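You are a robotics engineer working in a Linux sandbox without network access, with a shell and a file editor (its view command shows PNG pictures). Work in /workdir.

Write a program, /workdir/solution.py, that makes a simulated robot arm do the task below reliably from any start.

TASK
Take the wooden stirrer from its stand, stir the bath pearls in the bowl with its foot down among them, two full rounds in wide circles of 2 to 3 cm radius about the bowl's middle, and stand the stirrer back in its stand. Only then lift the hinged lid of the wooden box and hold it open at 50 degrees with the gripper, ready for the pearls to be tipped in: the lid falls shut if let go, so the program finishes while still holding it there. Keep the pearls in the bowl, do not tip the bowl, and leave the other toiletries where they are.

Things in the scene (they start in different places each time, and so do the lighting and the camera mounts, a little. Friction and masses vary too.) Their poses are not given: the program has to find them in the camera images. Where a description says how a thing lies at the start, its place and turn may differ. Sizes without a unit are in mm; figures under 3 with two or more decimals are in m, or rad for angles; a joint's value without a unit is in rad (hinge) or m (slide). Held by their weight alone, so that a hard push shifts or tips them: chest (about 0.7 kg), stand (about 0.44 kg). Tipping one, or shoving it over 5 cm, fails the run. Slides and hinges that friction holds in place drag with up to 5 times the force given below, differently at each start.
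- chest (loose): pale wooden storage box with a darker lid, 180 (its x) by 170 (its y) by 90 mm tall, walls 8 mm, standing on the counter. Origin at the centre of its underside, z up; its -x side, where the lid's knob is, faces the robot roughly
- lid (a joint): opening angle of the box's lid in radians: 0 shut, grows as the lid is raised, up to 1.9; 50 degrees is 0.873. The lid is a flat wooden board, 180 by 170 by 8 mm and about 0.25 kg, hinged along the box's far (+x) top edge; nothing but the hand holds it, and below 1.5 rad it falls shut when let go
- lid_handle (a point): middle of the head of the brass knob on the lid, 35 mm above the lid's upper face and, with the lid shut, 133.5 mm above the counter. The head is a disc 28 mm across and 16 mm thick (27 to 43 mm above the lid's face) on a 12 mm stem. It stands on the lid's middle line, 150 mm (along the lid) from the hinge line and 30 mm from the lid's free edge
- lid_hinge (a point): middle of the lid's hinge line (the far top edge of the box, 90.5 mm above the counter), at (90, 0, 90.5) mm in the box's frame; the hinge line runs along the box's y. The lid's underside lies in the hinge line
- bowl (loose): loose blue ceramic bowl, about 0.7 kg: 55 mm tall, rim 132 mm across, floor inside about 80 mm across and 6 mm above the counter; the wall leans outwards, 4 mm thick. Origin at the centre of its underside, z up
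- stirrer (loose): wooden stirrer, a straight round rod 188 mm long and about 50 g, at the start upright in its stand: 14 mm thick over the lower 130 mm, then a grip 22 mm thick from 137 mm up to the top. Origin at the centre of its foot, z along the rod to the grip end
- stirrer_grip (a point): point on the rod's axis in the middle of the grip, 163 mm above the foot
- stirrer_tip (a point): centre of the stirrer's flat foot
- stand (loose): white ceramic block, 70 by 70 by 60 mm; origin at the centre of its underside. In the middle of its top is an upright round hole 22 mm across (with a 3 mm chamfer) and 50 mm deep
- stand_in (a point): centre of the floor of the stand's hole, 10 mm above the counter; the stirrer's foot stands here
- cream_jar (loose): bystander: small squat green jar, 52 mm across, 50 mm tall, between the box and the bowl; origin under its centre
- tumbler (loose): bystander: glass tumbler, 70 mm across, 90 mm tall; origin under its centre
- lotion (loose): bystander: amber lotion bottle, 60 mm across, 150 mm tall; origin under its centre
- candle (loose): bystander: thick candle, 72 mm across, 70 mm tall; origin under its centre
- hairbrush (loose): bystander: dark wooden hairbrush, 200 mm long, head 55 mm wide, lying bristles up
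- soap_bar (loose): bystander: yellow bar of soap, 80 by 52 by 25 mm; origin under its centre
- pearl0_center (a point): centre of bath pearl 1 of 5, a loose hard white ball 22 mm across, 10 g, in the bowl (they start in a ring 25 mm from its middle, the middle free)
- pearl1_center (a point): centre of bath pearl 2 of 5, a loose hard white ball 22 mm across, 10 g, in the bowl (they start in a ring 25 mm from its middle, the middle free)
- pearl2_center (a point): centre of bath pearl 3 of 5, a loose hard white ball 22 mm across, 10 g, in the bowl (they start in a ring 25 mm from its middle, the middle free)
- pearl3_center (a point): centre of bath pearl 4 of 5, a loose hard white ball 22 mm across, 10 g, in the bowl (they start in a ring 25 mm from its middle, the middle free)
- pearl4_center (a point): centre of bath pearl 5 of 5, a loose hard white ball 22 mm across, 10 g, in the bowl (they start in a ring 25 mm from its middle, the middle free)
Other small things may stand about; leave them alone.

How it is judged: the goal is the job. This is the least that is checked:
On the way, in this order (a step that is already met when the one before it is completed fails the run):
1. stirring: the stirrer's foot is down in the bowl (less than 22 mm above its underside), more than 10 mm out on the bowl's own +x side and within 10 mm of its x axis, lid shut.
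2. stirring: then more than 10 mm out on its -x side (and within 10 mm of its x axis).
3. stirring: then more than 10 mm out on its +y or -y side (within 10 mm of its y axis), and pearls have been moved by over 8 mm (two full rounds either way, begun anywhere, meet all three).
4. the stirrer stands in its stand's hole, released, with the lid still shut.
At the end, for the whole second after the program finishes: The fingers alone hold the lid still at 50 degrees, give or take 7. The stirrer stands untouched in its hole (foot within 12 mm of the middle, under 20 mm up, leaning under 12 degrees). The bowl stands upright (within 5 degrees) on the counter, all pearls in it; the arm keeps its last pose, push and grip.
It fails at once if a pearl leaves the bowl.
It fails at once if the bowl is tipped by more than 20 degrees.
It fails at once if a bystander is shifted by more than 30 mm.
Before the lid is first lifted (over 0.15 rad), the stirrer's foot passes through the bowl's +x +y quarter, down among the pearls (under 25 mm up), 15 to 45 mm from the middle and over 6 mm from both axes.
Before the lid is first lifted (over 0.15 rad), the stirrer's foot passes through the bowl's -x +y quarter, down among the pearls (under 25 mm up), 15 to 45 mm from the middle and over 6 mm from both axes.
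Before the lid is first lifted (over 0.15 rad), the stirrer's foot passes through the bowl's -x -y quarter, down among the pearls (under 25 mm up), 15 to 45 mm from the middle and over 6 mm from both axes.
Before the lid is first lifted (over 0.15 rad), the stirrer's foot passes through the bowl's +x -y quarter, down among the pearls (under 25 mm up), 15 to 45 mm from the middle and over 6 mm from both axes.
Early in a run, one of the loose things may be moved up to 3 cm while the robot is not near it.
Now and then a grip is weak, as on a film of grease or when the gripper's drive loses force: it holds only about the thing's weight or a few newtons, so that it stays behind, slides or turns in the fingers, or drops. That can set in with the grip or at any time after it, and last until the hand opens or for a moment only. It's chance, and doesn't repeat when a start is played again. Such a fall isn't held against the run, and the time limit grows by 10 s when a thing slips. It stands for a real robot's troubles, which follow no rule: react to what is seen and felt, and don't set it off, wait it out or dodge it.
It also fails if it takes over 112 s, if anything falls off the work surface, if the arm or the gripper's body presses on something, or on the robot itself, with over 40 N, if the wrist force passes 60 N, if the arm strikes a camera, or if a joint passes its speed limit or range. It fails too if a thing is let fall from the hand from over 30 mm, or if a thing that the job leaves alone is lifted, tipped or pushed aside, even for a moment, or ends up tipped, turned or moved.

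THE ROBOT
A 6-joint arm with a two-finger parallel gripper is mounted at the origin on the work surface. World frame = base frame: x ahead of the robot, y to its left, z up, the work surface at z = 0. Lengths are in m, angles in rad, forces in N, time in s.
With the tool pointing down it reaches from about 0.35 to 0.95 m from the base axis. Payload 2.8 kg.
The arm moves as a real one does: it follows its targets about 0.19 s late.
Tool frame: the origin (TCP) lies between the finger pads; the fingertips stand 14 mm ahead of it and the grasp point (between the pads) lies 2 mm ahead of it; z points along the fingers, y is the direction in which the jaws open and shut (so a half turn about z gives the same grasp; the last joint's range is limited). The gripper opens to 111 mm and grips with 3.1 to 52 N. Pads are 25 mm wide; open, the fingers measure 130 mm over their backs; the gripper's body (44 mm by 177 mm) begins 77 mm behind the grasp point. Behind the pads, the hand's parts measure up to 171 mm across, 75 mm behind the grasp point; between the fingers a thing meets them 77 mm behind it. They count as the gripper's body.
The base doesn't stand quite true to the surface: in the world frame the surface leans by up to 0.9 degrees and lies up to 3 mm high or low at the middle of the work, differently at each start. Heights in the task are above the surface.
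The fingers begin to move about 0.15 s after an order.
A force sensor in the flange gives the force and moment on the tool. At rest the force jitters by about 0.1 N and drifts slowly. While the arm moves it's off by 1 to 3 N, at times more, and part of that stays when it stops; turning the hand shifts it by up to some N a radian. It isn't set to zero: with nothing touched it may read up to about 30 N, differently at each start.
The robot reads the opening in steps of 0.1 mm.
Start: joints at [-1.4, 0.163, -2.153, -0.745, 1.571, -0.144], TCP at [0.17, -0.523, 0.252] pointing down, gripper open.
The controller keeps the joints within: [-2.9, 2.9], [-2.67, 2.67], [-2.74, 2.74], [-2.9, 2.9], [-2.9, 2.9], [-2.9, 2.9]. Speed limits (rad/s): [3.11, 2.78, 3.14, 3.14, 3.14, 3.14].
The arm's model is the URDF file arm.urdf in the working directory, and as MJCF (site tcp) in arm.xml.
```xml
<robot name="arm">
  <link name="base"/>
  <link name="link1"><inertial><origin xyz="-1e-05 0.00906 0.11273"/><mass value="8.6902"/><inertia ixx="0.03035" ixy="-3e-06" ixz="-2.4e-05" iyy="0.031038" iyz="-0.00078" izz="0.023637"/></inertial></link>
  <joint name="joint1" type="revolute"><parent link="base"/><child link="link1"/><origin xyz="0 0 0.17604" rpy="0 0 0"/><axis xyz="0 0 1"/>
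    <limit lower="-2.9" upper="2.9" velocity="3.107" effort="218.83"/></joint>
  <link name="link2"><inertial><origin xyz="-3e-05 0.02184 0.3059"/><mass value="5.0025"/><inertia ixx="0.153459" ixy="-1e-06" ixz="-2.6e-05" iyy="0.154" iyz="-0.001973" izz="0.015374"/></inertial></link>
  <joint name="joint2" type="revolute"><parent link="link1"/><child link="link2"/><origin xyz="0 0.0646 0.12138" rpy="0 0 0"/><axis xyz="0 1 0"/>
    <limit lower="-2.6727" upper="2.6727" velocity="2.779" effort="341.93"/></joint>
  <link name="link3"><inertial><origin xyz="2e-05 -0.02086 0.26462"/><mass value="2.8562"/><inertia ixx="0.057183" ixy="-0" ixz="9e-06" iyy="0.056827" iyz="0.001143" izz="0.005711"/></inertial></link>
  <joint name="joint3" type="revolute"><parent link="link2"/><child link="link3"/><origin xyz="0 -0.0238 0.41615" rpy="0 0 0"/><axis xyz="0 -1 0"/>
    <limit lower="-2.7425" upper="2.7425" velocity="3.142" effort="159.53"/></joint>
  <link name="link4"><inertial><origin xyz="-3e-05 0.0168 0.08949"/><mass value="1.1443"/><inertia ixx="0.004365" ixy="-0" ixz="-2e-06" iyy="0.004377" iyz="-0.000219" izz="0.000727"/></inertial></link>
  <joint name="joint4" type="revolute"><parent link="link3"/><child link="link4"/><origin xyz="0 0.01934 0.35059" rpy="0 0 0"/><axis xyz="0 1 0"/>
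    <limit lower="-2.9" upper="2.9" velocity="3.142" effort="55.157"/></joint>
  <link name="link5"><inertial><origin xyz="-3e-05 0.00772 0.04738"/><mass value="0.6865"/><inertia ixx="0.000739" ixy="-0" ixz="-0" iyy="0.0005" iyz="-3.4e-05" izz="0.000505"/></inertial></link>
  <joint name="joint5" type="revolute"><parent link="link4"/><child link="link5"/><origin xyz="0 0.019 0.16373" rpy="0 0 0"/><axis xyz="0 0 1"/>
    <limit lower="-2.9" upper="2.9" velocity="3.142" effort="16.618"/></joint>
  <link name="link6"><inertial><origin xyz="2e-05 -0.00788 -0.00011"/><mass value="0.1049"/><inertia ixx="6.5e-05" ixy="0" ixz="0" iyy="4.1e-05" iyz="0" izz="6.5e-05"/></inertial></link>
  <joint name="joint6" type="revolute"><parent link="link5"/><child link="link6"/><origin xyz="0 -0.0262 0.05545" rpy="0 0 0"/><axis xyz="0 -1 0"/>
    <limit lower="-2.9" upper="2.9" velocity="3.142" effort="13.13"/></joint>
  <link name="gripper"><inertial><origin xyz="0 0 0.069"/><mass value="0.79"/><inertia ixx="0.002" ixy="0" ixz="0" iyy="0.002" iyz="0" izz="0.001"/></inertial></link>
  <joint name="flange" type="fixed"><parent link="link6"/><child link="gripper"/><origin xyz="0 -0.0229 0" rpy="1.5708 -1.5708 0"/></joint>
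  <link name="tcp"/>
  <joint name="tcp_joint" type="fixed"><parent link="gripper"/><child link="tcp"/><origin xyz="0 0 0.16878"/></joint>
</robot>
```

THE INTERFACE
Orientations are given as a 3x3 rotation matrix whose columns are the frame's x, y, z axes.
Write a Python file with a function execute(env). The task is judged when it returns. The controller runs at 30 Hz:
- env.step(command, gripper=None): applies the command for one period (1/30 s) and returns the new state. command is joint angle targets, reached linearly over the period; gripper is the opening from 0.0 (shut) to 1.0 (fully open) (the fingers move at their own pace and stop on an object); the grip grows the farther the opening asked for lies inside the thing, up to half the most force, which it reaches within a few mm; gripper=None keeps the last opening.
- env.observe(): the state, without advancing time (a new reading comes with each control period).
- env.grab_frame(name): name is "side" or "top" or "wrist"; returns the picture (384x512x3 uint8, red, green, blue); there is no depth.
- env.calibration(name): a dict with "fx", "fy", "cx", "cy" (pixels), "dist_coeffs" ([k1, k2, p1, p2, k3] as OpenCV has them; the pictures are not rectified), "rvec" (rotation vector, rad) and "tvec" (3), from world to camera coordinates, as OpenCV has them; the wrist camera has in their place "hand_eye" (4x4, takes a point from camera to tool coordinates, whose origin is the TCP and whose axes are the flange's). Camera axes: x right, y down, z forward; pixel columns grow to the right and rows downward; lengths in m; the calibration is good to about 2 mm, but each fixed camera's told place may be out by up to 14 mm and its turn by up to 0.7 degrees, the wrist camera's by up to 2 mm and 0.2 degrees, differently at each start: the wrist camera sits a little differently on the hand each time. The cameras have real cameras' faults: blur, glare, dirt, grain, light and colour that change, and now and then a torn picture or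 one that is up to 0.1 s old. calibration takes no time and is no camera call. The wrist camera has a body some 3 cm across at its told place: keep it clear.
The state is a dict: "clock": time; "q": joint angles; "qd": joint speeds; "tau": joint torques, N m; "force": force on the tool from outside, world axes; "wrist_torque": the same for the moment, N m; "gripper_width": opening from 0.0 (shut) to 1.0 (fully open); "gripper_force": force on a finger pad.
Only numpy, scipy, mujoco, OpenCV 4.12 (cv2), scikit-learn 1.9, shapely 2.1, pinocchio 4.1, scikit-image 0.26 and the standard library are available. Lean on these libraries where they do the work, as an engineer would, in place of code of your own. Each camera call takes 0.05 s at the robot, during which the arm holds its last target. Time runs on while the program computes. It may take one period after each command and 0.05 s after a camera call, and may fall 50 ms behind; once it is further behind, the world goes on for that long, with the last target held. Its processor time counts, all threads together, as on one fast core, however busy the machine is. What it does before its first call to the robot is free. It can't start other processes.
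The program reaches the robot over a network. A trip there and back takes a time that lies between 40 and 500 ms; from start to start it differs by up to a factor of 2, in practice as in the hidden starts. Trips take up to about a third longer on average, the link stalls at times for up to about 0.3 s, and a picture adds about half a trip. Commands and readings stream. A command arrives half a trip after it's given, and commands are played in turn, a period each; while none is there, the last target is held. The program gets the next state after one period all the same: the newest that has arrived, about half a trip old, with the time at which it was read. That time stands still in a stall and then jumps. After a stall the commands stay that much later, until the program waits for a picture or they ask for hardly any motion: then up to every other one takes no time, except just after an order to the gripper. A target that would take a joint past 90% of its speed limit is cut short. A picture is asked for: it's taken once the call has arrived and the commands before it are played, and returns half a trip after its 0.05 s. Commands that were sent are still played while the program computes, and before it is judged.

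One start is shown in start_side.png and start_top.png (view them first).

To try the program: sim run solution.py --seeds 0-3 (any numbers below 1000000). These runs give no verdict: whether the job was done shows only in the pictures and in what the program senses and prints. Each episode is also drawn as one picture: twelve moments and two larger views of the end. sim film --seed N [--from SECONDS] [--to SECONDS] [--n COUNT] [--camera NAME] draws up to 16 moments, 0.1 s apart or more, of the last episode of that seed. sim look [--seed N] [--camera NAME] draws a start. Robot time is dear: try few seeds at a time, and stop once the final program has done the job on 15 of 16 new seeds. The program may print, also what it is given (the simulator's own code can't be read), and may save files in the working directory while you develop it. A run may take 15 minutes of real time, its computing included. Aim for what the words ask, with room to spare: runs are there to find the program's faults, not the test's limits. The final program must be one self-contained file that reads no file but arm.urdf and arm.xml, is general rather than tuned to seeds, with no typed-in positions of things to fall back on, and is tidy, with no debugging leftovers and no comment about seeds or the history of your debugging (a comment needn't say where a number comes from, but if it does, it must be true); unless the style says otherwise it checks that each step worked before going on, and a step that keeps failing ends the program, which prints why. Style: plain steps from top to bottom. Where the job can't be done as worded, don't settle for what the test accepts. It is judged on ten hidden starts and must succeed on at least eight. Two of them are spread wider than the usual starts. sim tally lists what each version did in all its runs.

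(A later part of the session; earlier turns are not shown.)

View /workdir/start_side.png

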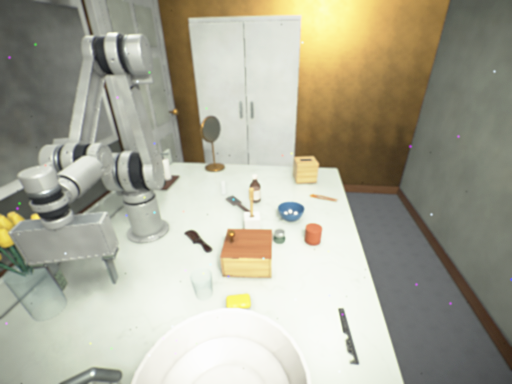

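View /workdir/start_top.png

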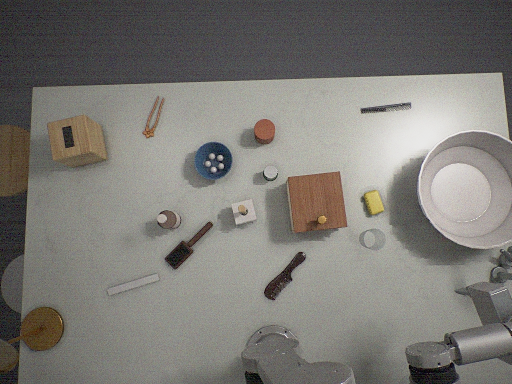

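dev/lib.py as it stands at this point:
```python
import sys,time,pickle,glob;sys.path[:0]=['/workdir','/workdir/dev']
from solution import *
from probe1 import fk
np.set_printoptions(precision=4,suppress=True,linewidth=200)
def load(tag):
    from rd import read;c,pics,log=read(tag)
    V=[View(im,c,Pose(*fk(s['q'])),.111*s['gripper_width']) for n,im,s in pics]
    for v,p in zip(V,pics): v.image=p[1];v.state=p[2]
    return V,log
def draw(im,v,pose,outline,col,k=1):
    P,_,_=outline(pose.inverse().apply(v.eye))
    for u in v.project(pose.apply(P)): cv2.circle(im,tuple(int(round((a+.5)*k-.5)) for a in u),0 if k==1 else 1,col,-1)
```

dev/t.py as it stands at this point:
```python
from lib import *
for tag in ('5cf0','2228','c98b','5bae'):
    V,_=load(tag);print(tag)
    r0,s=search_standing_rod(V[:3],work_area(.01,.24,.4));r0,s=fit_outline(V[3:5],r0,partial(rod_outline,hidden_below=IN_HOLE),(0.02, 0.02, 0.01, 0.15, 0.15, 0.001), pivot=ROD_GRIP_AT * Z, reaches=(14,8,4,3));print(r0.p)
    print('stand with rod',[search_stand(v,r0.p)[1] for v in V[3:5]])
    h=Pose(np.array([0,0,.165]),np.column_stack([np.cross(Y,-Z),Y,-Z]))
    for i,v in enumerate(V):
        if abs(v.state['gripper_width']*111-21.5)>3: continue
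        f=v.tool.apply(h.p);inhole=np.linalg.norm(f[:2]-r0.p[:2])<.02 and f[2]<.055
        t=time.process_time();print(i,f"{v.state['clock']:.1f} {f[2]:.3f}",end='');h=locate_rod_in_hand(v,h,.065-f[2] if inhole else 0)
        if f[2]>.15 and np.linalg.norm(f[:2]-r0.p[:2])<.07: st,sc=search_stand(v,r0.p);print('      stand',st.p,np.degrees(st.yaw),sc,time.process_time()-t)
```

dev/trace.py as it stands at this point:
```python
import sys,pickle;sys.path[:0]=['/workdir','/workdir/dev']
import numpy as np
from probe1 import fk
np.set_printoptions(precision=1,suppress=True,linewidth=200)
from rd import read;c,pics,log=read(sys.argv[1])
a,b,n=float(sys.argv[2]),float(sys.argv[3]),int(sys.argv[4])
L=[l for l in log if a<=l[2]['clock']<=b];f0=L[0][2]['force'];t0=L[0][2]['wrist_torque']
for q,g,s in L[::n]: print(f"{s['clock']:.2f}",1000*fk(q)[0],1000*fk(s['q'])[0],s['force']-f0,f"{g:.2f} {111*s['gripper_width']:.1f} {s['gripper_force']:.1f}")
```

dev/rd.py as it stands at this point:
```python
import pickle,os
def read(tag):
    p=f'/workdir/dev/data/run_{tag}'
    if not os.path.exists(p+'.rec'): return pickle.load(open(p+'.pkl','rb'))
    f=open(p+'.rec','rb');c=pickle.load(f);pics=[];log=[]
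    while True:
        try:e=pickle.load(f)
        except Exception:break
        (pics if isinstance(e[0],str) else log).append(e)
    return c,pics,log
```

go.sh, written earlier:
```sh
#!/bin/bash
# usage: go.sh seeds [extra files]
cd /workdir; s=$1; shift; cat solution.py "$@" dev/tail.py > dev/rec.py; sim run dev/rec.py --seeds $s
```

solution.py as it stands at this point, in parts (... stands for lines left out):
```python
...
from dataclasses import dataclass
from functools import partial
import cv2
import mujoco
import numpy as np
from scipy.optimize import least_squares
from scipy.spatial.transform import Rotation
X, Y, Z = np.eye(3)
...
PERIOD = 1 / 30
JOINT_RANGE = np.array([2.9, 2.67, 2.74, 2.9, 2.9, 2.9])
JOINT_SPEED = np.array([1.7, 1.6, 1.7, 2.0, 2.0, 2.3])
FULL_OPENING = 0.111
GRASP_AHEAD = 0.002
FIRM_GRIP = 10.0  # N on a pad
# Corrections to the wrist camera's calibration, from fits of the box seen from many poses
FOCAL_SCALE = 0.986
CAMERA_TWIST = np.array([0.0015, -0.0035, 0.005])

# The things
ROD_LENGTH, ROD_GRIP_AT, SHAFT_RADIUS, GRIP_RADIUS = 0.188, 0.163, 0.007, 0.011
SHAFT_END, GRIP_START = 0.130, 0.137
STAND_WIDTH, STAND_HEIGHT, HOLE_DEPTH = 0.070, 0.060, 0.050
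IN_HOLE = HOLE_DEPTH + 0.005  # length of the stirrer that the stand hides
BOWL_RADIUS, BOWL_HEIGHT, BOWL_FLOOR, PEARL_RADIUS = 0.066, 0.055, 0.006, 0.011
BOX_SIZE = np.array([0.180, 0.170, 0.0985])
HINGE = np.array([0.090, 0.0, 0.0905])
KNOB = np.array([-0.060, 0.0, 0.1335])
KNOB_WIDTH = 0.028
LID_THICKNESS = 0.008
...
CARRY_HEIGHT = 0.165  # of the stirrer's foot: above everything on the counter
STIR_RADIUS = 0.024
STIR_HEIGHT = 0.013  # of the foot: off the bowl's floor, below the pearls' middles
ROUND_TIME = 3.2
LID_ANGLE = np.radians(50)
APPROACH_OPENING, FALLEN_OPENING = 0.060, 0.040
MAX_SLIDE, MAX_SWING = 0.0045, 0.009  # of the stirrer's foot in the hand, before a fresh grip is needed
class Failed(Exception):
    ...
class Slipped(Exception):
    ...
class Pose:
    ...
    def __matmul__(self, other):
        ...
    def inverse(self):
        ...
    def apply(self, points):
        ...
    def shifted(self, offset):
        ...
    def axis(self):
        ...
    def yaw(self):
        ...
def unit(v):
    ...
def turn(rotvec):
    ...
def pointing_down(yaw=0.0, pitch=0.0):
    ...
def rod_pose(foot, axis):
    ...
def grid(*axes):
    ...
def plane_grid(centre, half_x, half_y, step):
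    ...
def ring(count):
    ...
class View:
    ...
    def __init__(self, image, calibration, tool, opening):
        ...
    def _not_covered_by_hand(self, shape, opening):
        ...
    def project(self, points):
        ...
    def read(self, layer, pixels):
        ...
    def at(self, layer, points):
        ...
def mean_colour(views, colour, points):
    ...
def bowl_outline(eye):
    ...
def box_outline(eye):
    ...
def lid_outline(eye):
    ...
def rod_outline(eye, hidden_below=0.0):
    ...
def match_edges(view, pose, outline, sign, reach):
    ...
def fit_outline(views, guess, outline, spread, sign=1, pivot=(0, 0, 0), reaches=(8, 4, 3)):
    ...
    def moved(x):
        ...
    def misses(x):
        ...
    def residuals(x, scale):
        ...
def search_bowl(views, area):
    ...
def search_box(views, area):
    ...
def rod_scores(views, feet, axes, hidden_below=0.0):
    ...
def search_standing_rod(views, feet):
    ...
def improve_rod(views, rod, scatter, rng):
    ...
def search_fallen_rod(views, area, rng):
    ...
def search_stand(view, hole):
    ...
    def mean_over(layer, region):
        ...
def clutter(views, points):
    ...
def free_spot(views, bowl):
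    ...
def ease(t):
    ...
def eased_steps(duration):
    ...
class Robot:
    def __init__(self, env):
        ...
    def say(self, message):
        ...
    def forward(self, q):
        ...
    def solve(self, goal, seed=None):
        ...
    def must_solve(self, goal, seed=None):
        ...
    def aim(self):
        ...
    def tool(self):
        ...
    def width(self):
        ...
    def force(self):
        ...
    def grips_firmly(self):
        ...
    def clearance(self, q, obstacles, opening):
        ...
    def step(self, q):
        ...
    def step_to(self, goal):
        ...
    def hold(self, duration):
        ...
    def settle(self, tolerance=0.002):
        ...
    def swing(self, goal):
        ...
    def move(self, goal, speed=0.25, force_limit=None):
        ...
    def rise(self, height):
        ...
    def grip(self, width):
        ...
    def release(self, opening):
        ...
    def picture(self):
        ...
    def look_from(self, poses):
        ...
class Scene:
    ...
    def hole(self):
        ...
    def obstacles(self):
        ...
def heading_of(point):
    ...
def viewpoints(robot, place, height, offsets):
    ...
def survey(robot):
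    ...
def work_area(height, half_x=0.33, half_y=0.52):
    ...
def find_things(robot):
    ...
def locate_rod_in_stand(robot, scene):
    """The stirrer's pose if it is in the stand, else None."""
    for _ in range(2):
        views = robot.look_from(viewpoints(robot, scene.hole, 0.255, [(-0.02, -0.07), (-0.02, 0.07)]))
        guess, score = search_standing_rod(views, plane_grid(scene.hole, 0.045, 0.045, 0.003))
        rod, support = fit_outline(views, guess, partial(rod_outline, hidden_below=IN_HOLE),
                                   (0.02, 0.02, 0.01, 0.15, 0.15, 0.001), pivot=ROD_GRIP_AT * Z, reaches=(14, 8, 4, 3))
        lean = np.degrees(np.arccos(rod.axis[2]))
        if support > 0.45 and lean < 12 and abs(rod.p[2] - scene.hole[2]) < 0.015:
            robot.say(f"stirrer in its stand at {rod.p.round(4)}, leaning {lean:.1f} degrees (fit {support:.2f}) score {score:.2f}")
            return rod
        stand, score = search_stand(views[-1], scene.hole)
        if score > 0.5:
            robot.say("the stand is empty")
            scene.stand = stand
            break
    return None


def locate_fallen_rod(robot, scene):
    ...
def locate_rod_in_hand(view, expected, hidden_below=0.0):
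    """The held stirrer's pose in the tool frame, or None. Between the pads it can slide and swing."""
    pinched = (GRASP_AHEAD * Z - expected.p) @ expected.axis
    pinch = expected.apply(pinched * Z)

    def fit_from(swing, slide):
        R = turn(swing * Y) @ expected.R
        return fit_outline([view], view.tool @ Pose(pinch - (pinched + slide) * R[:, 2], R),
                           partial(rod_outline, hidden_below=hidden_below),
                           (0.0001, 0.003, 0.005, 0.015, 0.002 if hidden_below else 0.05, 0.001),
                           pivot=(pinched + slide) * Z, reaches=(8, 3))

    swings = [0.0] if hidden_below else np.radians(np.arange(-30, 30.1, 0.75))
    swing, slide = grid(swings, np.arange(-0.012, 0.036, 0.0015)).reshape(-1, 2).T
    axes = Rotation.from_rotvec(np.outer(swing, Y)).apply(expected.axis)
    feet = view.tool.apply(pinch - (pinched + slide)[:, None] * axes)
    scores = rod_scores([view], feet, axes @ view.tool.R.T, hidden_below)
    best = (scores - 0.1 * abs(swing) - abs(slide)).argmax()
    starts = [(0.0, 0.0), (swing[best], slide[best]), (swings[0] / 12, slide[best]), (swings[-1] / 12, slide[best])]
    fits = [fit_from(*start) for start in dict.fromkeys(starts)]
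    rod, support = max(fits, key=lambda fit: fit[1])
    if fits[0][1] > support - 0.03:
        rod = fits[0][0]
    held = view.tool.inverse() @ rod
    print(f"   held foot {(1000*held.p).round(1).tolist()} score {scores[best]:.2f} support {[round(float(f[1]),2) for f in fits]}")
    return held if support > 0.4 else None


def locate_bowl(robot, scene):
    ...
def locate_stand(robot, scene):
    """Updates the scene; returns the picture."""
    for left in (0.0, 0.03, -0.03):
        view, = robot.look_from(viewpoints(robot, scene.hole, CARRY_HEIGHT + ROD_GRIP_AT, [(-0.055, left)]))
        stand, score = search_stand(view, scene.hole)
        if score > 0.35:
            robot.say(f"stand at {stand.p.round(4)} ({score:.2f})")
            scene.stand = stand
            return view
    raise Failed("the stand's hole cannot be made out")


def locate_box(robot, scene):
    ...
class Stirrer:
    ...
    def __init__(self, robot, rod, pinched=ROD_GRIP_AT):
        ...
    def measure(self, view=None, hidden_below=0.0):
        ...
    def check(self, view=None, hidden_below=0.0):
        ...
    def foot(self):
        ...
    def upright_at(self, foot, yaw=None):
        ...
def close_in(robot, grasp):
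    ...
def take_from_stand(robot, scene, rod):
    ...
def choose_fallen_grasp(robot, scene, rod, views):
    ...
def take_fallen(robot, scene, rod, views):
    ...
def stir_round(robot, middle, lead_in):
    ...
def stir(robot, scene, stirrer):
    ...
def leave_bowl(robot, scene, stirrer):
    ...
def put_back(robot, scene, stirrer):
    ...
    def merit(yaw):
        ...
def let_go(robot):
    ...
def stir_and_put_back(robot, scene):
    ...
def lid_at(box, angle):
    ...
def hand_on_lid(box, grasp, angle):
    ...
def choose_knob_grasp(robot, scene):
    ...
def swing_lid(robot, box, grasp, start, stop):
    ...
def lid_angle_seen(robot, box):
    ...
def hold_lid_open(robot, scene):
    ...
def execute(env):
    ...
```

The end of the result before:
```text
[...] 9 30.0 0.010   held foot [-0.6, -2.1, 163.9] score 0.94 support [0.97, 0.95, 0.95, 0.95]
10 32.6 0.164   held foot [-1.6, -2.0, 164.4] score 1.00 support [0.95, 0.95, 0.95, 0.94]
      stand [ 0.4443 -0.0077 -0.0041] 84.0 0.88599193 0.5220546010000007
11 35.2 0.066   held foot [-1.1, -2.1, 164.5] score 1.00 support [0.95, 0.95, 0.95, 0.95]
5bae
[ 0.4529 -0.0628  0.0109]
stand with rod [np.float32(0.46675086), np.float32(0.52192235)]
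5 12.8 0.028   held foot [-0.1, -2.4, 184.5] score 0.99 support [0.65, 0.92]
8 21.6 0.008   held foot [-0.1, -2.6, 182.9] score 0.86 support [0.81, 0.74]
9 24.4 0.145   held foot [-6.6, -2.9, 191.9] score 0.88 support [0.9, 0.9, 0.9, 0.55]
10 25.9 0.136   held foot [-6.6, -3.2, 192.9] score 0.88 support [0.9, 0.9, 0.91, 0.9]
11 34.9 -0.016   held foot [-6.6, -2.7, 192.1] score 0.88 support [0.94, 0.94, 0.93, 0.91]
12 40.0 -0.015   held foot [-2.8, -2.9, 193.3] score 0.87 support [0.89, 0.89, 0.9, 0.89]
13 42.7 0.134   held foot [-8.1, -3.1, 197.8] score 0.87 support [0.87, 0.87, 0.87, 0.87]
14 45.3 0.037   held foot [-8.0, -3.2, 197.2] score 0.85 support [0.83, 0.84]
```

```bash
cd /workdir; python3 - <<'E'
s=open('solution.py').read()
def rep(a,b):
    global s
    assert s.count(a)==1,a
    s=s.replace(a,b)
rep("[0.0015, -0.0035, 0.005]","[0.0015, 0.0, 0.005]")
rep('''    rod, support = max(fits, key=lambda fit: fit[1])
    if fits[0][1] > support - 0.03:
        rod = fits[0][0]
''','''    merits = [support + 0.5 * rod_scores([view], rod.p[None], rod.axis[None], hidden_below)[0] for rod, support in fits]
    merits[0] += 0.02
    rod, support = fits[np.argmax(merits)]
''')
rep("        if score > 0.5:\n            robot.say(\"the stand is empty\")","        if score > 0.7:\n            robot.say(\"the stand is empty\")")
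rep("        if score > 0.35:\n","        if score > 0.45:\n")
open('solution.py','w').write(s)
E
dev/go.sh 1; dev/go.sh 5-7
```

```text
seed 1: ran (56.23 s, 0.85 s of it while the program computed)
  peaks (forces smoothed over 0.04 s; joint_speed as a share of its limit): {'wrist_N': 25.72, 'joint_speed': 0.53}
  printed:
    tag 718d
    [  5.0 s] bowl at [0.65 0.16] (0.78), box at [ 0.57 -0.18] (0.85), stirrer at [0.5 0.1] (0.80)
    [  8.5 s] stirrer in its stand at [0.495  0.0961 0.0092], leaning 0.3 degrees (fit 0.88) score 0.86
       held foot [0.1, -0.3, 165.6] score 0.83 support [0.77, 0.77]
       held foot [0.1, 0.0, 165.6] score 0.87 support [0.83, 0.83]
    [ 17.2 s] bowl at [0.6484 0.1586 0.001 ] (fit 1.00)
       held foot [-3.4, -0.9, 164.7] score 0.71 support [0.82, 0.82, 0.82, 0.57]
       held foot [-3.8, -0.7, 165.6] score 0.69 support [0.89, 0.78, 0.91, 0.9]
    [ 26.4 s] one round stirred; the bowl is 8 mm from its place
       held foot [-3.2, -1.0, 165.5] score 0.77 support [0.82, 0.56, 0.81, 0.82]
    [ 31.4 s] one round stirred; the bowl is 12 mm from its place
    [ 33.9 s] stand at [ 0.4926  0.0962 -0.0014] (0.81)
       held foot [-3.5, -1.0, 165.5] score 0.81 support [0.98, 0.98, 0.98, 0.97]
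       held foot [-3.2, -0.8, 165.6] score 0.83 support [0.98, 0.98, 0.97, 0.97]
    [ 43.7 s] stirrer in its stand at [0.4959 0.0959 0.0041], leaning 0.9 degrees (fit 0.68) score 0.77
    [ 43.7 s] the pearls are stirred and the stirrer stands in its stand
    [ 46.8 s] box at [ 0.5913 -0.1972 -0.0014], turned 16.3 degrees (fit 0.99 against 0.22)
       hinge [-2.5  2.1  0.1]
    [ 54.4 s] lid at 50.5 degrees (fit 0.88), grip 26 N
       hinge [-2.5  2.1  0. ]
    [ 54.9 s] lid at 50.5 degrees (fit 0.86), grip 26 N
    [ 54.9 s] done: holding the lid open
seed 1 drawn, picture: /workdir/pics/film_12_1.png
1 run
seed 5: ran (56.76 s, 0.81 s of it while the program computed)
  peaks (forces smoothed over 0.04 s; joint_speed as a share of its limit): {'wrist_N': 20.26, 'joint_speed': 0.53}
  printed:
    tag 1cfd
    [  5.2 s] bowl at [0.54 0.24] (0.84), box at [ 0.5  -0.26] (0.82), stirrer at [ 0.52 -0.  ] (0.94)
    [  8.7 s] stirrer in its stand at [ 5.218e-01 -5.000e-04  6.100e-03], leaning 0.9 degrees (fit 0.82) score 0.91
       held foot [0.0, 0.4, 164.7] score 0.96 support [0.95, 0.95]
       held foot [-0.0, 0.6, 164.7] score 0.95 support [0.96, 0.96]
    [ 17.4 s] bowl at [0.5374 0.2442 0.0026] (fit 1.00)
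       held foot [-2.5, 0.4, 164.5] score 0.99 support [0.98, 0.98, 0.98, 0.75]
       held foot [-4.4, 1.1, 164.7] score 0.93 support [0.93, 0.87, 0.93, 0.94]
    [ 26.6 s] one round stirred; the bowl is 6 mm from its place
       held foot [-2.2, 0.7, 164.8] score 0.89 support [0.9, 0.76, 0.9, 0.9]
    [ 31.7 s] one round stirred; the bowl is 12 mm from its place
    [ 34.3 s] stand at [ 0.5204 -0.0034 -0.0036] (0.89)
       held foot [-2.6, 0.6, 163.5] score 0.99 support [0.96, 0.96, 0.96, 0.96]
       held foot [-2.2, 0.7, 164.5] score 0.98 support [0.98, 0.98, 0.98, 0.98]
    [ 44.2 s] stirrer in its stand at [ 0.5241 -0.0037  0.0028], leaning 1.1 degrees (fit 0.75) score 0.89
    [ 44.2 s] the pearls are stirred and the stirrer stands in its stand
    [ 47.3 s] box at [ 0.4703 -0.2472 -0.0054], turned 0.8 degrees (fit 0.99 against 0.20)
       hinge [-3.4  1.2 -3. ]
    [ 54.8 s] lid at 51.0 degrees (fit 0.90), grip 26 N
       hinge [-3.3  1.2 -3.1]
    [ 55.4 s] lid at 51.1 degrees (fit 0.90), grip 26 N
    [ 55.4 s] done: holding the lid open
seed 6: ran (54.46 s, 0.75 s of it while the program computed)
  peaks (forces smoothed over 0.04 s; joint_speed as a share of its limit): {'wrist_N': 26.21, 'joint_speed': 0.52}
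  printed:
    tag 1744
    [  4.8 s] bowl at [ 0.55 -0.11] (0.60), box at [0.55 0.2 ] (0.80), stirrer at [ 0.43 -0.02] (0.78)
    [  8.1 s] stirrer in its stand at [ 0.4262 -0.0192  0.0135], leaning 0.4 degrees (fit 0.87) score 0.86
       held foot [-0.0, -0.3, 166.0] score 0.97 support [0.9, 0.9]
       held foot [-0.1, -0.8, 166.1] score 0.97 support [0.77, 0.77]
    [ 16.5 s] bowl at [ 0.5526 -0.108   0.0061] (fit 1.00)
       held foot [-3.7, -0.6, 165.2] score 0.99 support [0.98, 0.98, 0.94, 0.99]
       held foot [-3.6, -0.7, 165.5] score 0.97 support [0.98, 0.98, 0.98, 0.98]
    [ 25.7 s] one round stirred; the bowl is 9 mm from its place
       held foot [-4.1, -0.8, 165.5] score 0.98 support [1.0, 1.0, 1.0, 1.0]
    [ 30.6 s] one round stirred; the bowl is 12 mm from its place
    [ 33.1 s] stand at [ 0.4263 -0.0191  0.0025] (0.82)
       held foot [-4.3, -0.8, 165.4] score 0.99 support [0.93, 0.93, 0.94, 0.91]
       held foot [-4.7, -0.8, 165.6] score 0.99 support [0.96, 0.96, 0.95, 0.95]
    [ 42.3 s] stirrer in its stand at [ 0.4286 -0.0208  0.0157], leaning 0.7 degrees (fit 0.82) score 0.91
    [ 42.3 s] the pearls are stirred and the stirrer stands in its stand
    [ 45.2 s] box at [0.5583 0.1977 0.0031], turned 19.3 degrees (fit 0.99 against 0.50)
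       hinge [-2.4  0.5 -1.3]
    [ 52.7 s] lid at 51.2 degrees (fit 0.92), grip 26 N
       hinge [-2.6  0.5 -1.3]
    [ 53.1 s] lid at 51.3 degrees (fit 0.92), grip 26 N
    [ 53.1 s] done: holding the lid open
seed 7: ran (56.23 s, 0.73 s of it while the program computed)
  peaks (forces smoothed over 0.04 s; joint_speed as a share of its limit): {'wrist_N': 24.72, 'joint_speed': 0.53}
  printed:
    tag d76d
    [  4.8 s] bowl at [0.63 0.18] (0.77), box at [ 0.57 -0.22] (0.75), stirrer at [ 0.46 -0.02] (0.73)
    [  8.2 s] stirrer in its stand at [ 0.4588 -0.014   0.0097], leaning 0.7 degrees (fit 0.90) score 0.96
       held foot [-0.0, -1.0, 166.0] score 0.94 support [0.95, 0.95]
       held foot [-0.1, -0.9, 166.0] score 0.91 support [0.94, 0.94]
    [ 17.0 s] bowl at [0.6313 0.1758 0.0058] (fit 1.00)
       held foot [-2.9, -0.9, 165.3] score 1.00 support [0.97, 0.97, 0.97, 0.97]
       held foot [-2.5, -0.9, 165.3] score 1.00 support [0.95, 0.95, 0.95, 0.95]
    [ 26.2 s] one round stirred; the bowl is 5 mm from its place
       held foot [-2.4, -1.0, 165.4] score 1.00 support [0.95, 0.97, 0.94, 0.95]
    [ 31.2 s] one round stirred; the bowl is 10 mm from its place
    [ 33.7 s] stand at [ 0.4573 -0.0142 -0.0013] (0.87)
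       held foot [-2.8, -1.0, 165.6] score 1.00 support [0.97, 0.97, 0.95, 0.95]
       held foot [-2.3, -1.0, 165.7] score 1.00 support [0.97, 0.97, 0.95, 0.97]
    [ 43.4 s] stirrer in its stand at [ 0.4597 -0.0143  0.009 ], leaning 0.7 degrees (fit 0.87) score 0.97
    [ 43.4 s] the pearls are stirred and the stirrer stands in its stand
    [ 46.5 s] box at [ 0.5552 -0.2316 -0.0024], turned -2.8 degrees (fit 0.94 against 0.37)
       hinge [0.5 1.8 2.1]
    [ 54.0 s] lid at 47.8 degrees (fit 0.78), grip 26 N
       hinge [0.9 2.1 0.7]
    [ 54.4 s] lid at 49.1 degrees (fit 0.80), grip 26 N
       hinge [1.  2.  0.7]
    [ 54.9 s] lid at 49.1 degrees (fit 0.80), grip 26 N
    [ 54.9 s] done: holding the lid open
seed 5 drawn, picture: /workdir/pics/film_15_5.png
seed 6 drawn, picture: /workdir/pics/film_15_6.png
seed 7 drawn, picture: /workdir/pics/film_15_7.png
3 run
```

```bash
cd /workdir; cat > dev/t.py <<'E'
from lib import *
rows=[]
for tag in ('5cf0','2228','c98b','718d','1cfd','1744','d76d'):
    V,log=load(tag)
    r0,s=search_standing_rod(V[:3],work_area(.01,.24,.4));r0,s=fit_outline(V[3:5],r0,partial(rod_outline,hidden_below=IN_HOLE),(0.02, 0.02, 0.01, 0.15, 0.15, 0.001), pivot=ROD_GRIP_AT * Z, reaches=(14,8,4,3))
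    i=[i for i,v in enumerate(V) if abs(v.state['gripper_width']*111-21.5)<3 and v.tool.p[2]>.32 and np.linalg.norm(v.tool.p[:2]-r0.p[:2])<.07][-1]
    v=V[i];st,sc=search_stand(v,r0.p);t=V[i+1].state['clock'];F=np.array([l[2]['force'] for l in log if t<l[2]['clock']<t+3])
    print(tag,r0.axis,(1000*(st.p-r0.apply(.025*Z)))[:2].round(1),sc,'insert force',abs(F-F[0]).max(0).round(1))
    col=[]
    for w in (v,V[i+1]):
        im=cv2.resize(w.image[...,::-1],None,fx=4,fy=4,interpolation=cv2.INTER_CUBIC)
        for u in w.project(st.apply(np.r_[ring(16)*.014,ring(8)[1::2]*.0495,ring(4)*.035]+.06*Z)): cv2.circle(im,((u+.5)*4-.5).round().astype(int),1,(0,0,255),-1)
        u=(4*w.project(st.apply(.06*Z))).astype(int);col.append(im[u[1]-140:u[1]+140,u[0]-140:u[0]+140])
    rows.append(np.vstack(col))
cv2.imwrite('dev/t.png',np.hstack(rows))
E
python3 dev/t.py
```

View /workdir/dev/t.png

```text
5cf0 [-0.0031 -0.0027  1.    ] [-1.2  0.1] 0.8926776 insert force [1.6 1.4 0.9]
2228 [-0.0083 -0.0041  1.    ] [-1.   0.1] 0.8699357 insert force [1.1 1.1 1. ]
c98b [-0.0216 -0.001   0.9998] [-0.7 -1.2] 0.8858491 insert force [1.2 1.3 0.8]
718d [0.0027 0.0038 1.    ] [-2.6 -0.1] 0.80800796 insert force [0.8 1.4 1. ]
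1cfd [-0.005  -0.0145  0.9999] [-1.1 -2.1] 0.8941073 insert force [0.8 0.7 1.4]
1744 [0.0046 0.006  1.    ] [-0.1 -0.2] 0.8184927 insert force [1.  0.8 1.4]
d76d [-0.0102 -0.005   0.9999] [-1.   0.1] 0.8669835 insert force [1.1 1.2 1. ]
```

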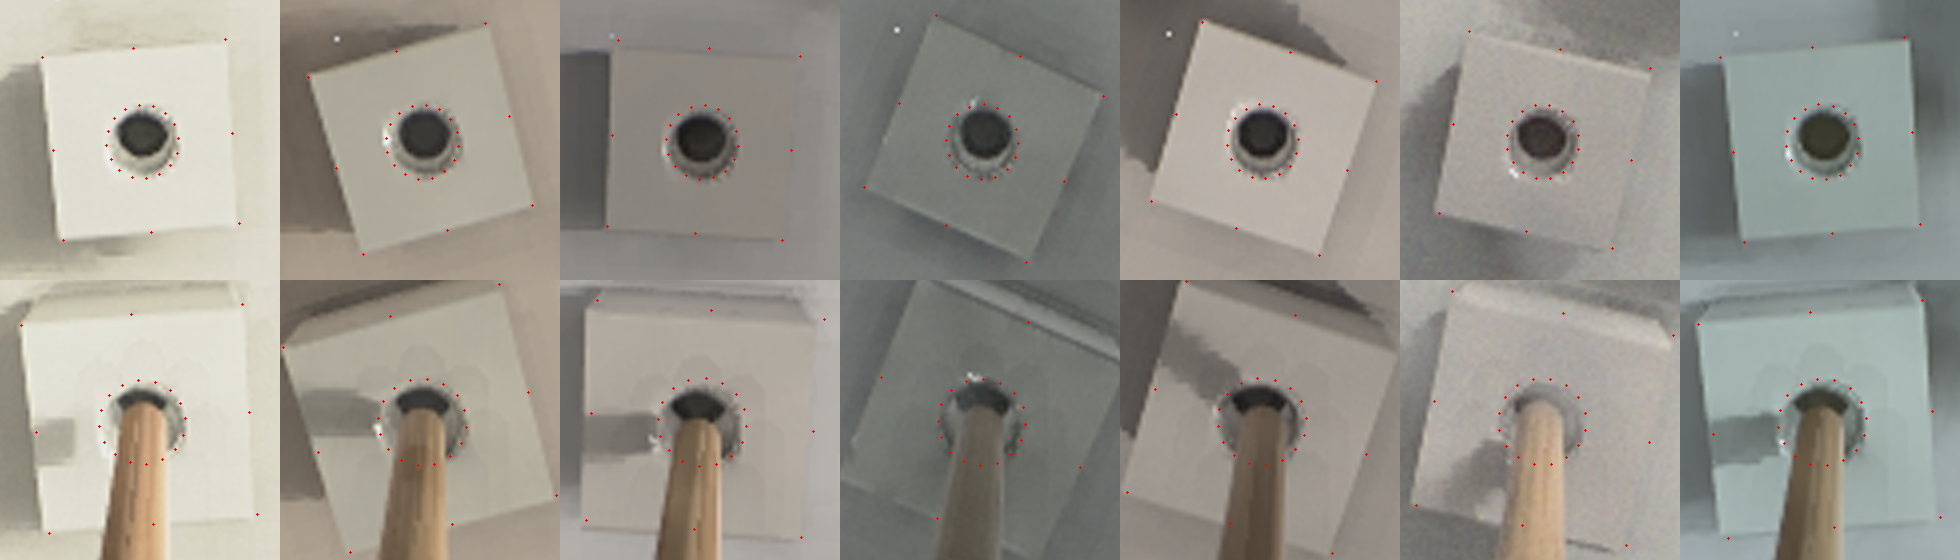

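```bash
cd /workdir; cat > dev/inject.py <<'E'

SUFFIX='inj'
_fault={'at':None,'used':set()}
_step=Robot.step
def step(self,q):
    at=_fault['at']
    if at is not None and at<=self.state['clock']<at+.45:
        o=self.opening; self.opening=.034
        try: _step(self,q)
        finally: self.opening=o
    else: _step(self,q)
Robot.step=step
def _hook(name,delay):
    f=globals()[name]
    def g(robot,*a,**k):
        if name not in _fault['used']:
            _fault['used'].add(name);_fault['at']=robot.state['clock']+delay;print('INJECT',name,_fault['at'])
        return f(robot,*a,**k)
    globals()[name]=g
E
echo "_hook('locate_bowl',0.1)" > dev/iA.py; echo "_hook('stir_round',2.5)" > dev/iB.py; echo "_hook('swing_lid',1.8)" > dev/iC.py;  echo "_hook('locate_stand',0.0)" > dev/iD.py
dev/go.sh 12 dev/inject.py dev/iA.py; dev/go.sh 13 dev/inject.py dev/iB.py;  dev/go.sh 14 dev/inject.py dev/iD.py dev/iC.py
```

```text
seed 12: ran (51.58 s, 1.07 s of it while the program computed)
  peaks (forces smoothed over 0.04 s; joint_speed as a share of its limit): {'wrist_N': 2.93, 'joint_speed': 0.71}
  printed:
    tag 6187inj
    [  5.0 s] bowl at [0.54 0.35] (0.80), box at [ 0.59 -0.24] (0.86), stirrer at [ 0.57 -0.03] (0.91)
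    [  8.5 s] stirrer in its stand at [ 0.5676 -0.0307  0.0118], leaning 1.2 degrees (fit 0.87) score 0.93
       held foot [0.1, -0.6, 164.5] score 1.00 support [0.93, 0.93]
       held foot [0.1, -0.4, 164.5] score 0.99 support [0.94, 0.94]
    INJECT locate_bowl 14.0083
    [ 15.0 s] lost the stirrer: it is gone from the fingers
    [ 18.8 s] the stand is empty
    [ 23.8 s] stirrer seen near [0.59 0.16 0.02] (0.98)
    [ 28.6 s] stirrer's foot at [0.581 0.064 0.011], axis [0.11 0.99 0.02] (fit 0.94)
    [ 28.6 s] gripping it 160 mm from the foot, with 10 mm of room
       held foot [141.5, 1.4, 80.4] score 0.89 support [0.93, 0.93, 0.93, 0.92]
    [ 42.6 s] stand at [ 0.5659 -0.0317  0.0023] (0.77)
       held foot [140.2, 1.4, 81.4] score 1.00 support [0.96, 0.96, 0.98, 0.98]
       held foot [140.9, 1.4, 79.3] score 0.90 support [0.94, 0.94, 0.94, 0.94]
    [ 50.1 s] giving up: the hand cannot reach [ 0.629 -0.034  0.239]
seed 12 drawn, picture: /workdir/pics/film_16_12.png
1 run
seed 13: ran (86.98 s, 1.18 s of it while the program computed)
  peaks (forces smoothed over 0.04 s; joint_speed as a share of its limit): {'wrist_N': 25.05, 'joint_speed': 0.53}
  printed:
    tag ecfdinj
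    [  4.9 s] bowl at [0.61 0.23] (0.85), box at [ 0.49 -0.24] (0.90), stirrer at [ 0.46 -0.04] (0.79)
    [  8.2 s] stirrer in its stand at [ 0.4575 -0.0405  0.0097], leaning 0.4 degrees (fit 0.83) score 0.98
       held foot [-0.0, 0.9, 164.5] score 0.97 support [0.9, 0.9]
       held foot [-0.0, 1.3, 163.9] score 1.00 support [0.94, 0.94]
    [ 16.8 s] bowl at [0.6101 0.23   0.0031] (fit 1.00)
       held foot [-0.5, 1.2, 163.4] score 0.99 support [0.96, 0.96, 0.96, 0.96]
    INJECT stir_round 22.1333
       held foot [1.6, 2.7, 178.0] score 0.95 support [0.7, 0.83, 0.82, 0.9]
    [ 27.1 s] weak grip: the stirrer swung -2 mm and slid 15 mm at 26 N
       held foot [12.6, 1.6, 178.2] score 0.90 support [0.93, 0.82, 0.82, 0.95]
    [ 30.8 s] stand at [ 4.562e-01 -4.040e-02  2.000e-04] (0.88)
       held foot [12.6, 1.1, 178.4] score 1.00 support [0.96, 0.96, 0.95, 0.95]
       held foot [13.9, 1.1, 178.0] score 1.00 support [0.96, 0.96, 0.95, 0.96]
    [ 40.0 s] stirrer in its stand at [ 0.4597 -0.0419  0.008 ], leaning 0.4 degrees (fit 0.87) score 0.99
       held foot [-0.0, -0.6, 163.6] score 0.97 support [0.95, 0.95]
       held foot [-0.1, -0.8, 163.4] score 0.99 support [0.96, 0.96]
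    [ 48.5 s] bowl at [0.6113 0.2324 0.0034] (fit 1.00)
       held foot [-2.4, -0.8, 162.5] score 0.99 support [0.95, 0.95, 0.95, 0.95]
       held foot [-1.9, -0.8, 163.0] score 0.97 support [0.98, 0.86, 0.96, 0.98]
    [ 57.6 s] one round stirred; the bowl is 10 mm from its place
       held foot [-2.9, -0.8, 163.0] score 0.91 support [0.9, 0.77, 0.89, 0.89]
    [ 62.6 s] one round stirred; the bowl is 9 mm from its place
    [ 65.2 s] stand at [ 0.4559 -0.0405 -0.0006] (0.88)
       held foot [-3.6, -0.7, 163.1] score 1.00 support [0.98, 0.98, 0.98, 0.98]
       held foot [-2.9, -0.7, 163.3] score 0.97 support [0.96, 0.96, 0.98, 0.96]
    [ 74.8 s] stirrer in its stand at [ 0.4606 -0.0407  0.0122], leaning 0.5 degrees (fit 0.71) score 0.95
    [ 74.8 s] the pearls are stirred and the stirrer stands in its stand
    [ 77.7 s] box at [ 0.4832 -0.2716  0.0005], turned -7.9 degrees (fit 0.94 against 0.49)
       hinge [-3.7  0.  -2.2]
    [ 85.2 s] lid at 51.1 degrees (fit 0.82), grip 26 N
       hinge [-3.8  0.  -2.3]
    [ 85.6 s] lid at 51.1 degrees (fit 0.80), grip 26 N
    [ 85.6 s] done: holding the lid open
seed 13 drawn, picture: /workdir/pics/film_17_13.png
1 run
seed 14: ran (67.95 s, 1.19 s of it while the program computed)
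  peaks (forces smoothed over 0.04 s; joint_speed as a share of its limit): {'wrist_N': 2.95, 'joint_speed': 0.63}
  printed:
    tag 01e3inj
    [  4.9 s] bowl at [0.52 0.28] (0.82), box at [ 0.61 -0.24] (0.84), stirrer at [0.58 0.11] (0.88)
    [  8.4 s] stirrer in its stand at [0.581  0.109  0.0089], leaning 1.1 degrees (fit 0.75) score 0.87
       held foot [-0.0, -0.2, 164.5] score 0.89 support [0.82, 0.82]
       held foot [-0.1, 0.5, 164.6] score 0.89 support [0.92, 0.92]
    [ 16.7 s] bowl at [0.5216 0.2753 0.0009] (fit 0.99)
       held foot [-2.9, -0.5, 164.2] score 0.74 support [0.93, 0.9, 0.85, 0.55]
       held foot [-3.5, -0.3, 164.1] score 0.90 support [0.98, 0.87, 0.98, 0.98]
    [ 25.9 s] one round stirred; the bowl is 9 mm from its place
       held foot [-2.5, -0.1, 164.1] score 0.82 support [0.99, 0.77, 0.98, 0.99]
    [ 30.9 s] one round stirred; the bowl is 15 mm from its place
    INJECT locate_stand 31.875
    [ 32.9 s] lost the stirrer: it is gone from the fingers
    [ 36.7 s] the stand is empty
    [ 42.1 s] stirrer seen near [0.53 0.13 0.02] (0.99)
    [ 46.9 s] stirrer's foot at [0.584 0.214 0.009], axis [-0.56 -0.83  0.02] (fit 0.92)
    [ 46.9 s] gripping it 160 mm from the foot, with 10 mm of room
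       held foot [137.9, -2.1, 85.5] score 0.99 support [0.96, 0.96, 0.96, 0.91]
    [ 58.9 s] stand at [ 5.818e-01  1.067e-01 -5.000e-04] (0.86)
       held foot [137.9, -1.9, 85.8] score 0.98 support [0.96, 0.96, 0.95, 0.96]
       held foot [138.6, -1.7, 83.4] score 1.00 support [0.94, 0.94, 0.96, 0.93]
    [ 66.5 s] giving up: the hand cannot reach [0.644 0.094 0.228]
seed 14 drawn, picture: /workdir/pics/film_18_14.png
1 run
```

View /workdir/pics/film_16_12.png

```bash
cd /workdir; python3 dev/trace.py 6187inj 28 51 15 | cut -c1-110; python3 -c "
import sys;sys.path.insert(0,'dev')
from rd import read
for t in ('6187inj','01e3inj'): print(read(t)[2][-1][0])"
```

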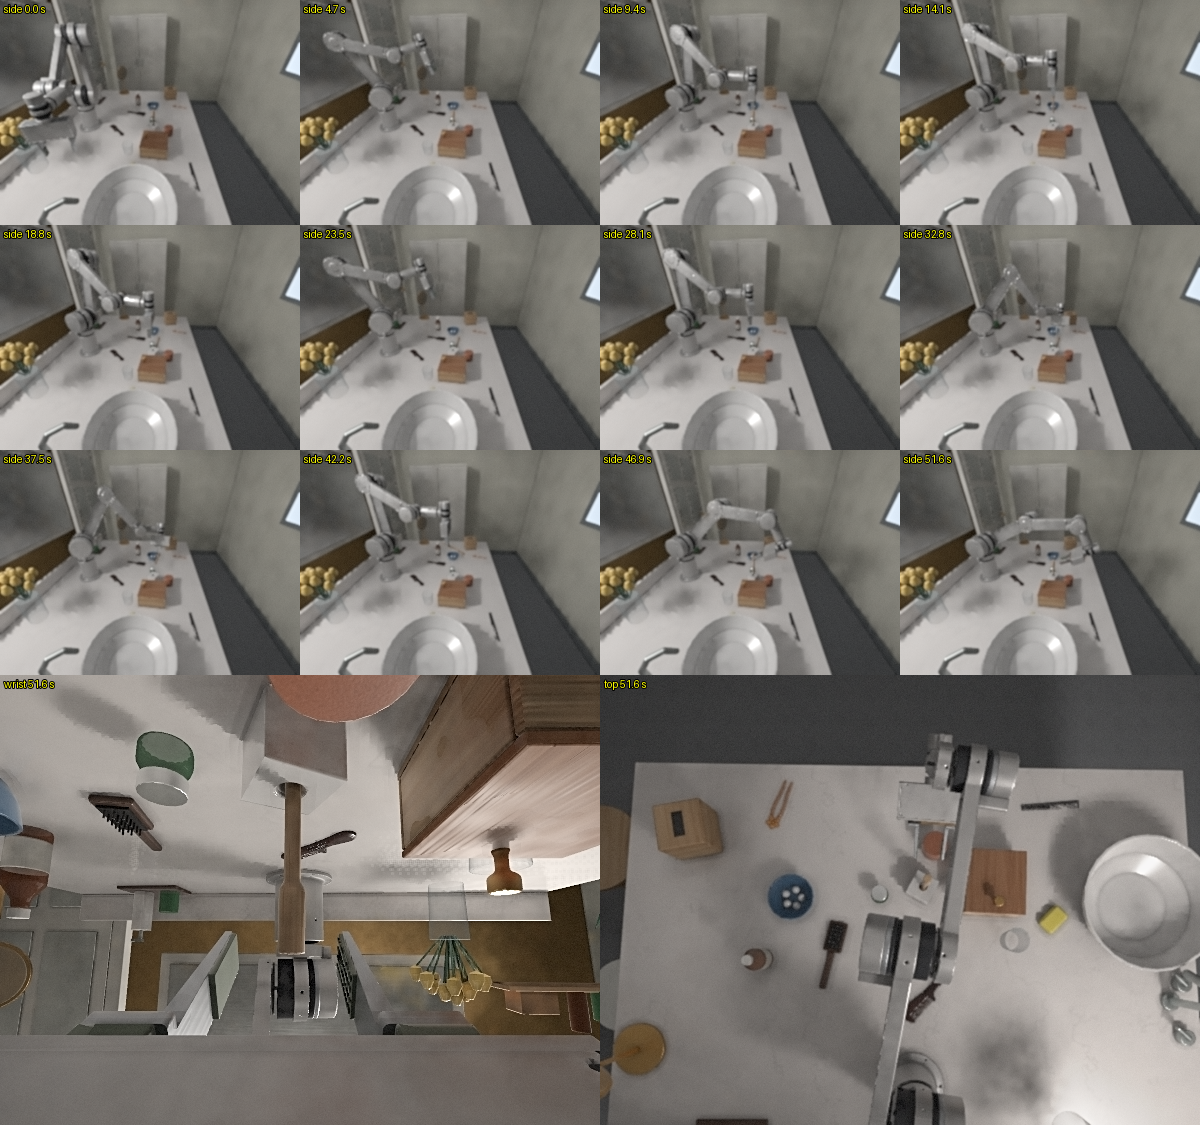

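```text
28.02 [521.   66.8 270. ] [531.3  78.4 270.1] [0. 0. 0.] 0.54 60.0 0.0
28.97 [521.5  67.4 269.8] [520.9  66.8 269.9] [ 1.2  0.7 -0. ] 0.36 60.0 0.0
29.47 [542.8  94.9 260.2] [525.1  68.3 271.3] [-0.9  0.2  0.3] 0.36 40.0 0.0
29.97 [580.4 165.9 237.4] [556.6 111.9 256.2] [ 0.4 -1.2  0.9] 0.36 40.0 0.0
30.47 [597.4 219.6 221.2] [589.5 185.1 232.4] [-2.1  3.1  0.7] 0.36 40.0 0.0
30.97 [598.4 223.7 218.9] [598.7 218.5 222.3] [-1.4  1.8 -0.3] 0.36 40.0 0.0
31.47 [598.4 223.7 195.8] [598.5 223.6 215.1] [-1.5  2.   0.6] 0.36 40.0 0.0
31.97 [598.4 223.7 140.9] [598.8 223.8 178.8] [-1.4  2.1 -0. ] 0.36 40.0 0.0
32.47 [598.4 223.7  79.3] [598.4 223.7 117.7] [-1.1  1.9 -0.5] 0.36 40.0 0.0
32.97 [598.4 223.7  42.2] [598.4 223.6  62.4] [-2.1  2.2  0.3] 0.36 40.0 0.0
33.47 [598.4 223.7  36.1] [598.  223.5  37.8] [-1.4  2.2  0.1] 0.36 40.0 0.0
33.97 [598.4 223.7  35.8] [598.  223.5  36. ] [-1.1  2.3 -0.1] 0.36 40.0 0.0
34.47 [598.4 223.7  28.5] [597.9 223.4  33.8] [-1.3  2.   0.4] 0.36 40.0 0.0
34.97 [598.4 223.7  24.1] [597.3 223.2  25.1] [-1.4  1.7  0.4] 0.36 40.0 0.0
35.47 [598.4 223.7  24.1] [598.4 223.7  24.3] [-1.2  2.  -0. ] 0.00 40.0 0.0
35.97 [598.4 223.7  24.1] [598.4 223.8  24.2] [-1.   2.1  0.1] 0.00 21.1 26.0
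36.47 [598.4 223.7  49.2] [598.4 223.8  24.4] [-1.6  2.6 -0.6] 0.00 21.1 26.0
36.97 [598.4 223.7  74.5] [600.6 224.6  55.6] [-1.2  2.5 -0.7] 0.00 21.1 26.0
37.47 [598.4 223.7 220.3] [593.9 222.1 113.8] [-0.8  0.7 -0.8] 0.00 21.1 26.0
37.97 [598.4 223.7 280. ] [596.1 222.9 256.9] [-1.9  2.7 -0.3] 0.00 21.1 26.0
38.79 [598.4 223.6 280. ] [598.2 223.7 279.5] [-1.5  2.1 -0.8] 0.00 21.1 26.0
39.29 [592.2 170.4 291.1] [598.  220.9 284.1] [ 0.   2.6 -0.8] 0.00 21.1 26.0
39.79 [552.9  45.2 315.4] [582.2 130.2 301.9] [-0.7  0.4  0.3] 0.00 21.1 26.0
40.29 [513.  -21.9 327.3] [536.6  16.5 324.4] [-1.1  0.7 -1.8] 0.00 21.1 26.0
40.79 [509.7 -26.3 328. ] [511.7 -22.4 331. ] [ 0.1  0.9 -0.4] 0.00 21.1 26.0
41.63 [510.3 -17.8 328. ] [509.7 -26.3 327.9] [ 0.2  1.  -0.1] 0.00 21.1 26.0
42.13 [511.3   3.6 328. ] [510.4  -5.8 327.9] [ 0.9  0.9 -1.3] 0.00 21.1 26.0
43.05 [515.8   2.5 327.8] [510.5   3.7 327.9] [ 0.   0.2 -0.4] 0.00 21.1 26.0
43.55 [575.4 -14.2 323.7] [534.7  -0.8 329.8] [-1.5  0.3 -1.6] 0.00 21.1 26.0
44.05 [591.8 -28.8 324.4] [594.  -17.9 324.2] [-0.4 -0.5 -0.1] 0.00 21.1 26.0
44.55 [575.6 -30.8 329.1] [586.9 -25.  323.5] [ 0.3  0.5 -0. ] 0.00 21.1 26.0
45.05 [575.6 -30.8 267.2] [576.3 -28.8 324.4] [-0.3  1.   1.3] 0.00 21.1 26.0
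45.55 [575.6 -30.8 236.2] [575.6 -29.6 244.2] [-0.   1.3 -0.4] 0.00 21.1 26.0
46.36 [575.6 -30.8 235. ] [575.5 -31.  235.6] [-0.2  0.7  0.5] 0.00 21.1 26.0
46.86 [575.6 -30.9 219.9] [576.  -31.1 233.9] [-0.2  0.8  0.7] 0.00 21.1 26.0
47.36 [575.6 -30.9 216.7] [575.6 -31.1 217.4] [-0.1  0.8  0.1] 0.00 21.1 26.0
47.86 [575.6 -30.9 209.2] [575.7 -31.1 217. ] [-0.6  0.6  0.5] 0.00 21.1 26.0
48.36 [575.6 -30.9 178.6] [575.6 -31.1 195.9] [0.1 0.7 0.1] 0.00 21.1 26.0
48.86 [575.6 -30.9 177.7] [575.7 -31.1 178. ] [-0.3  0.5  0.6] 0.00 21.1 26.0
49.36 [575.6 -30.9 177.7] [575.6 -31.2 177.8] [-0.3  0.9  1.1] 0.54 37.4 0.0
49.86 [608.1 -32.7 193.5] [575.6 -31.2 177.2] [-1.   0.9  0.5] 0.54 60.0 0.0
[-0.15020397  1.12917992 -0.38182208  1.17571986  1.48606425 -0.04136913]
[-0.02029721  1.15711463 -0.32018555  1.17832458  1.7013752   0.06866881]
```

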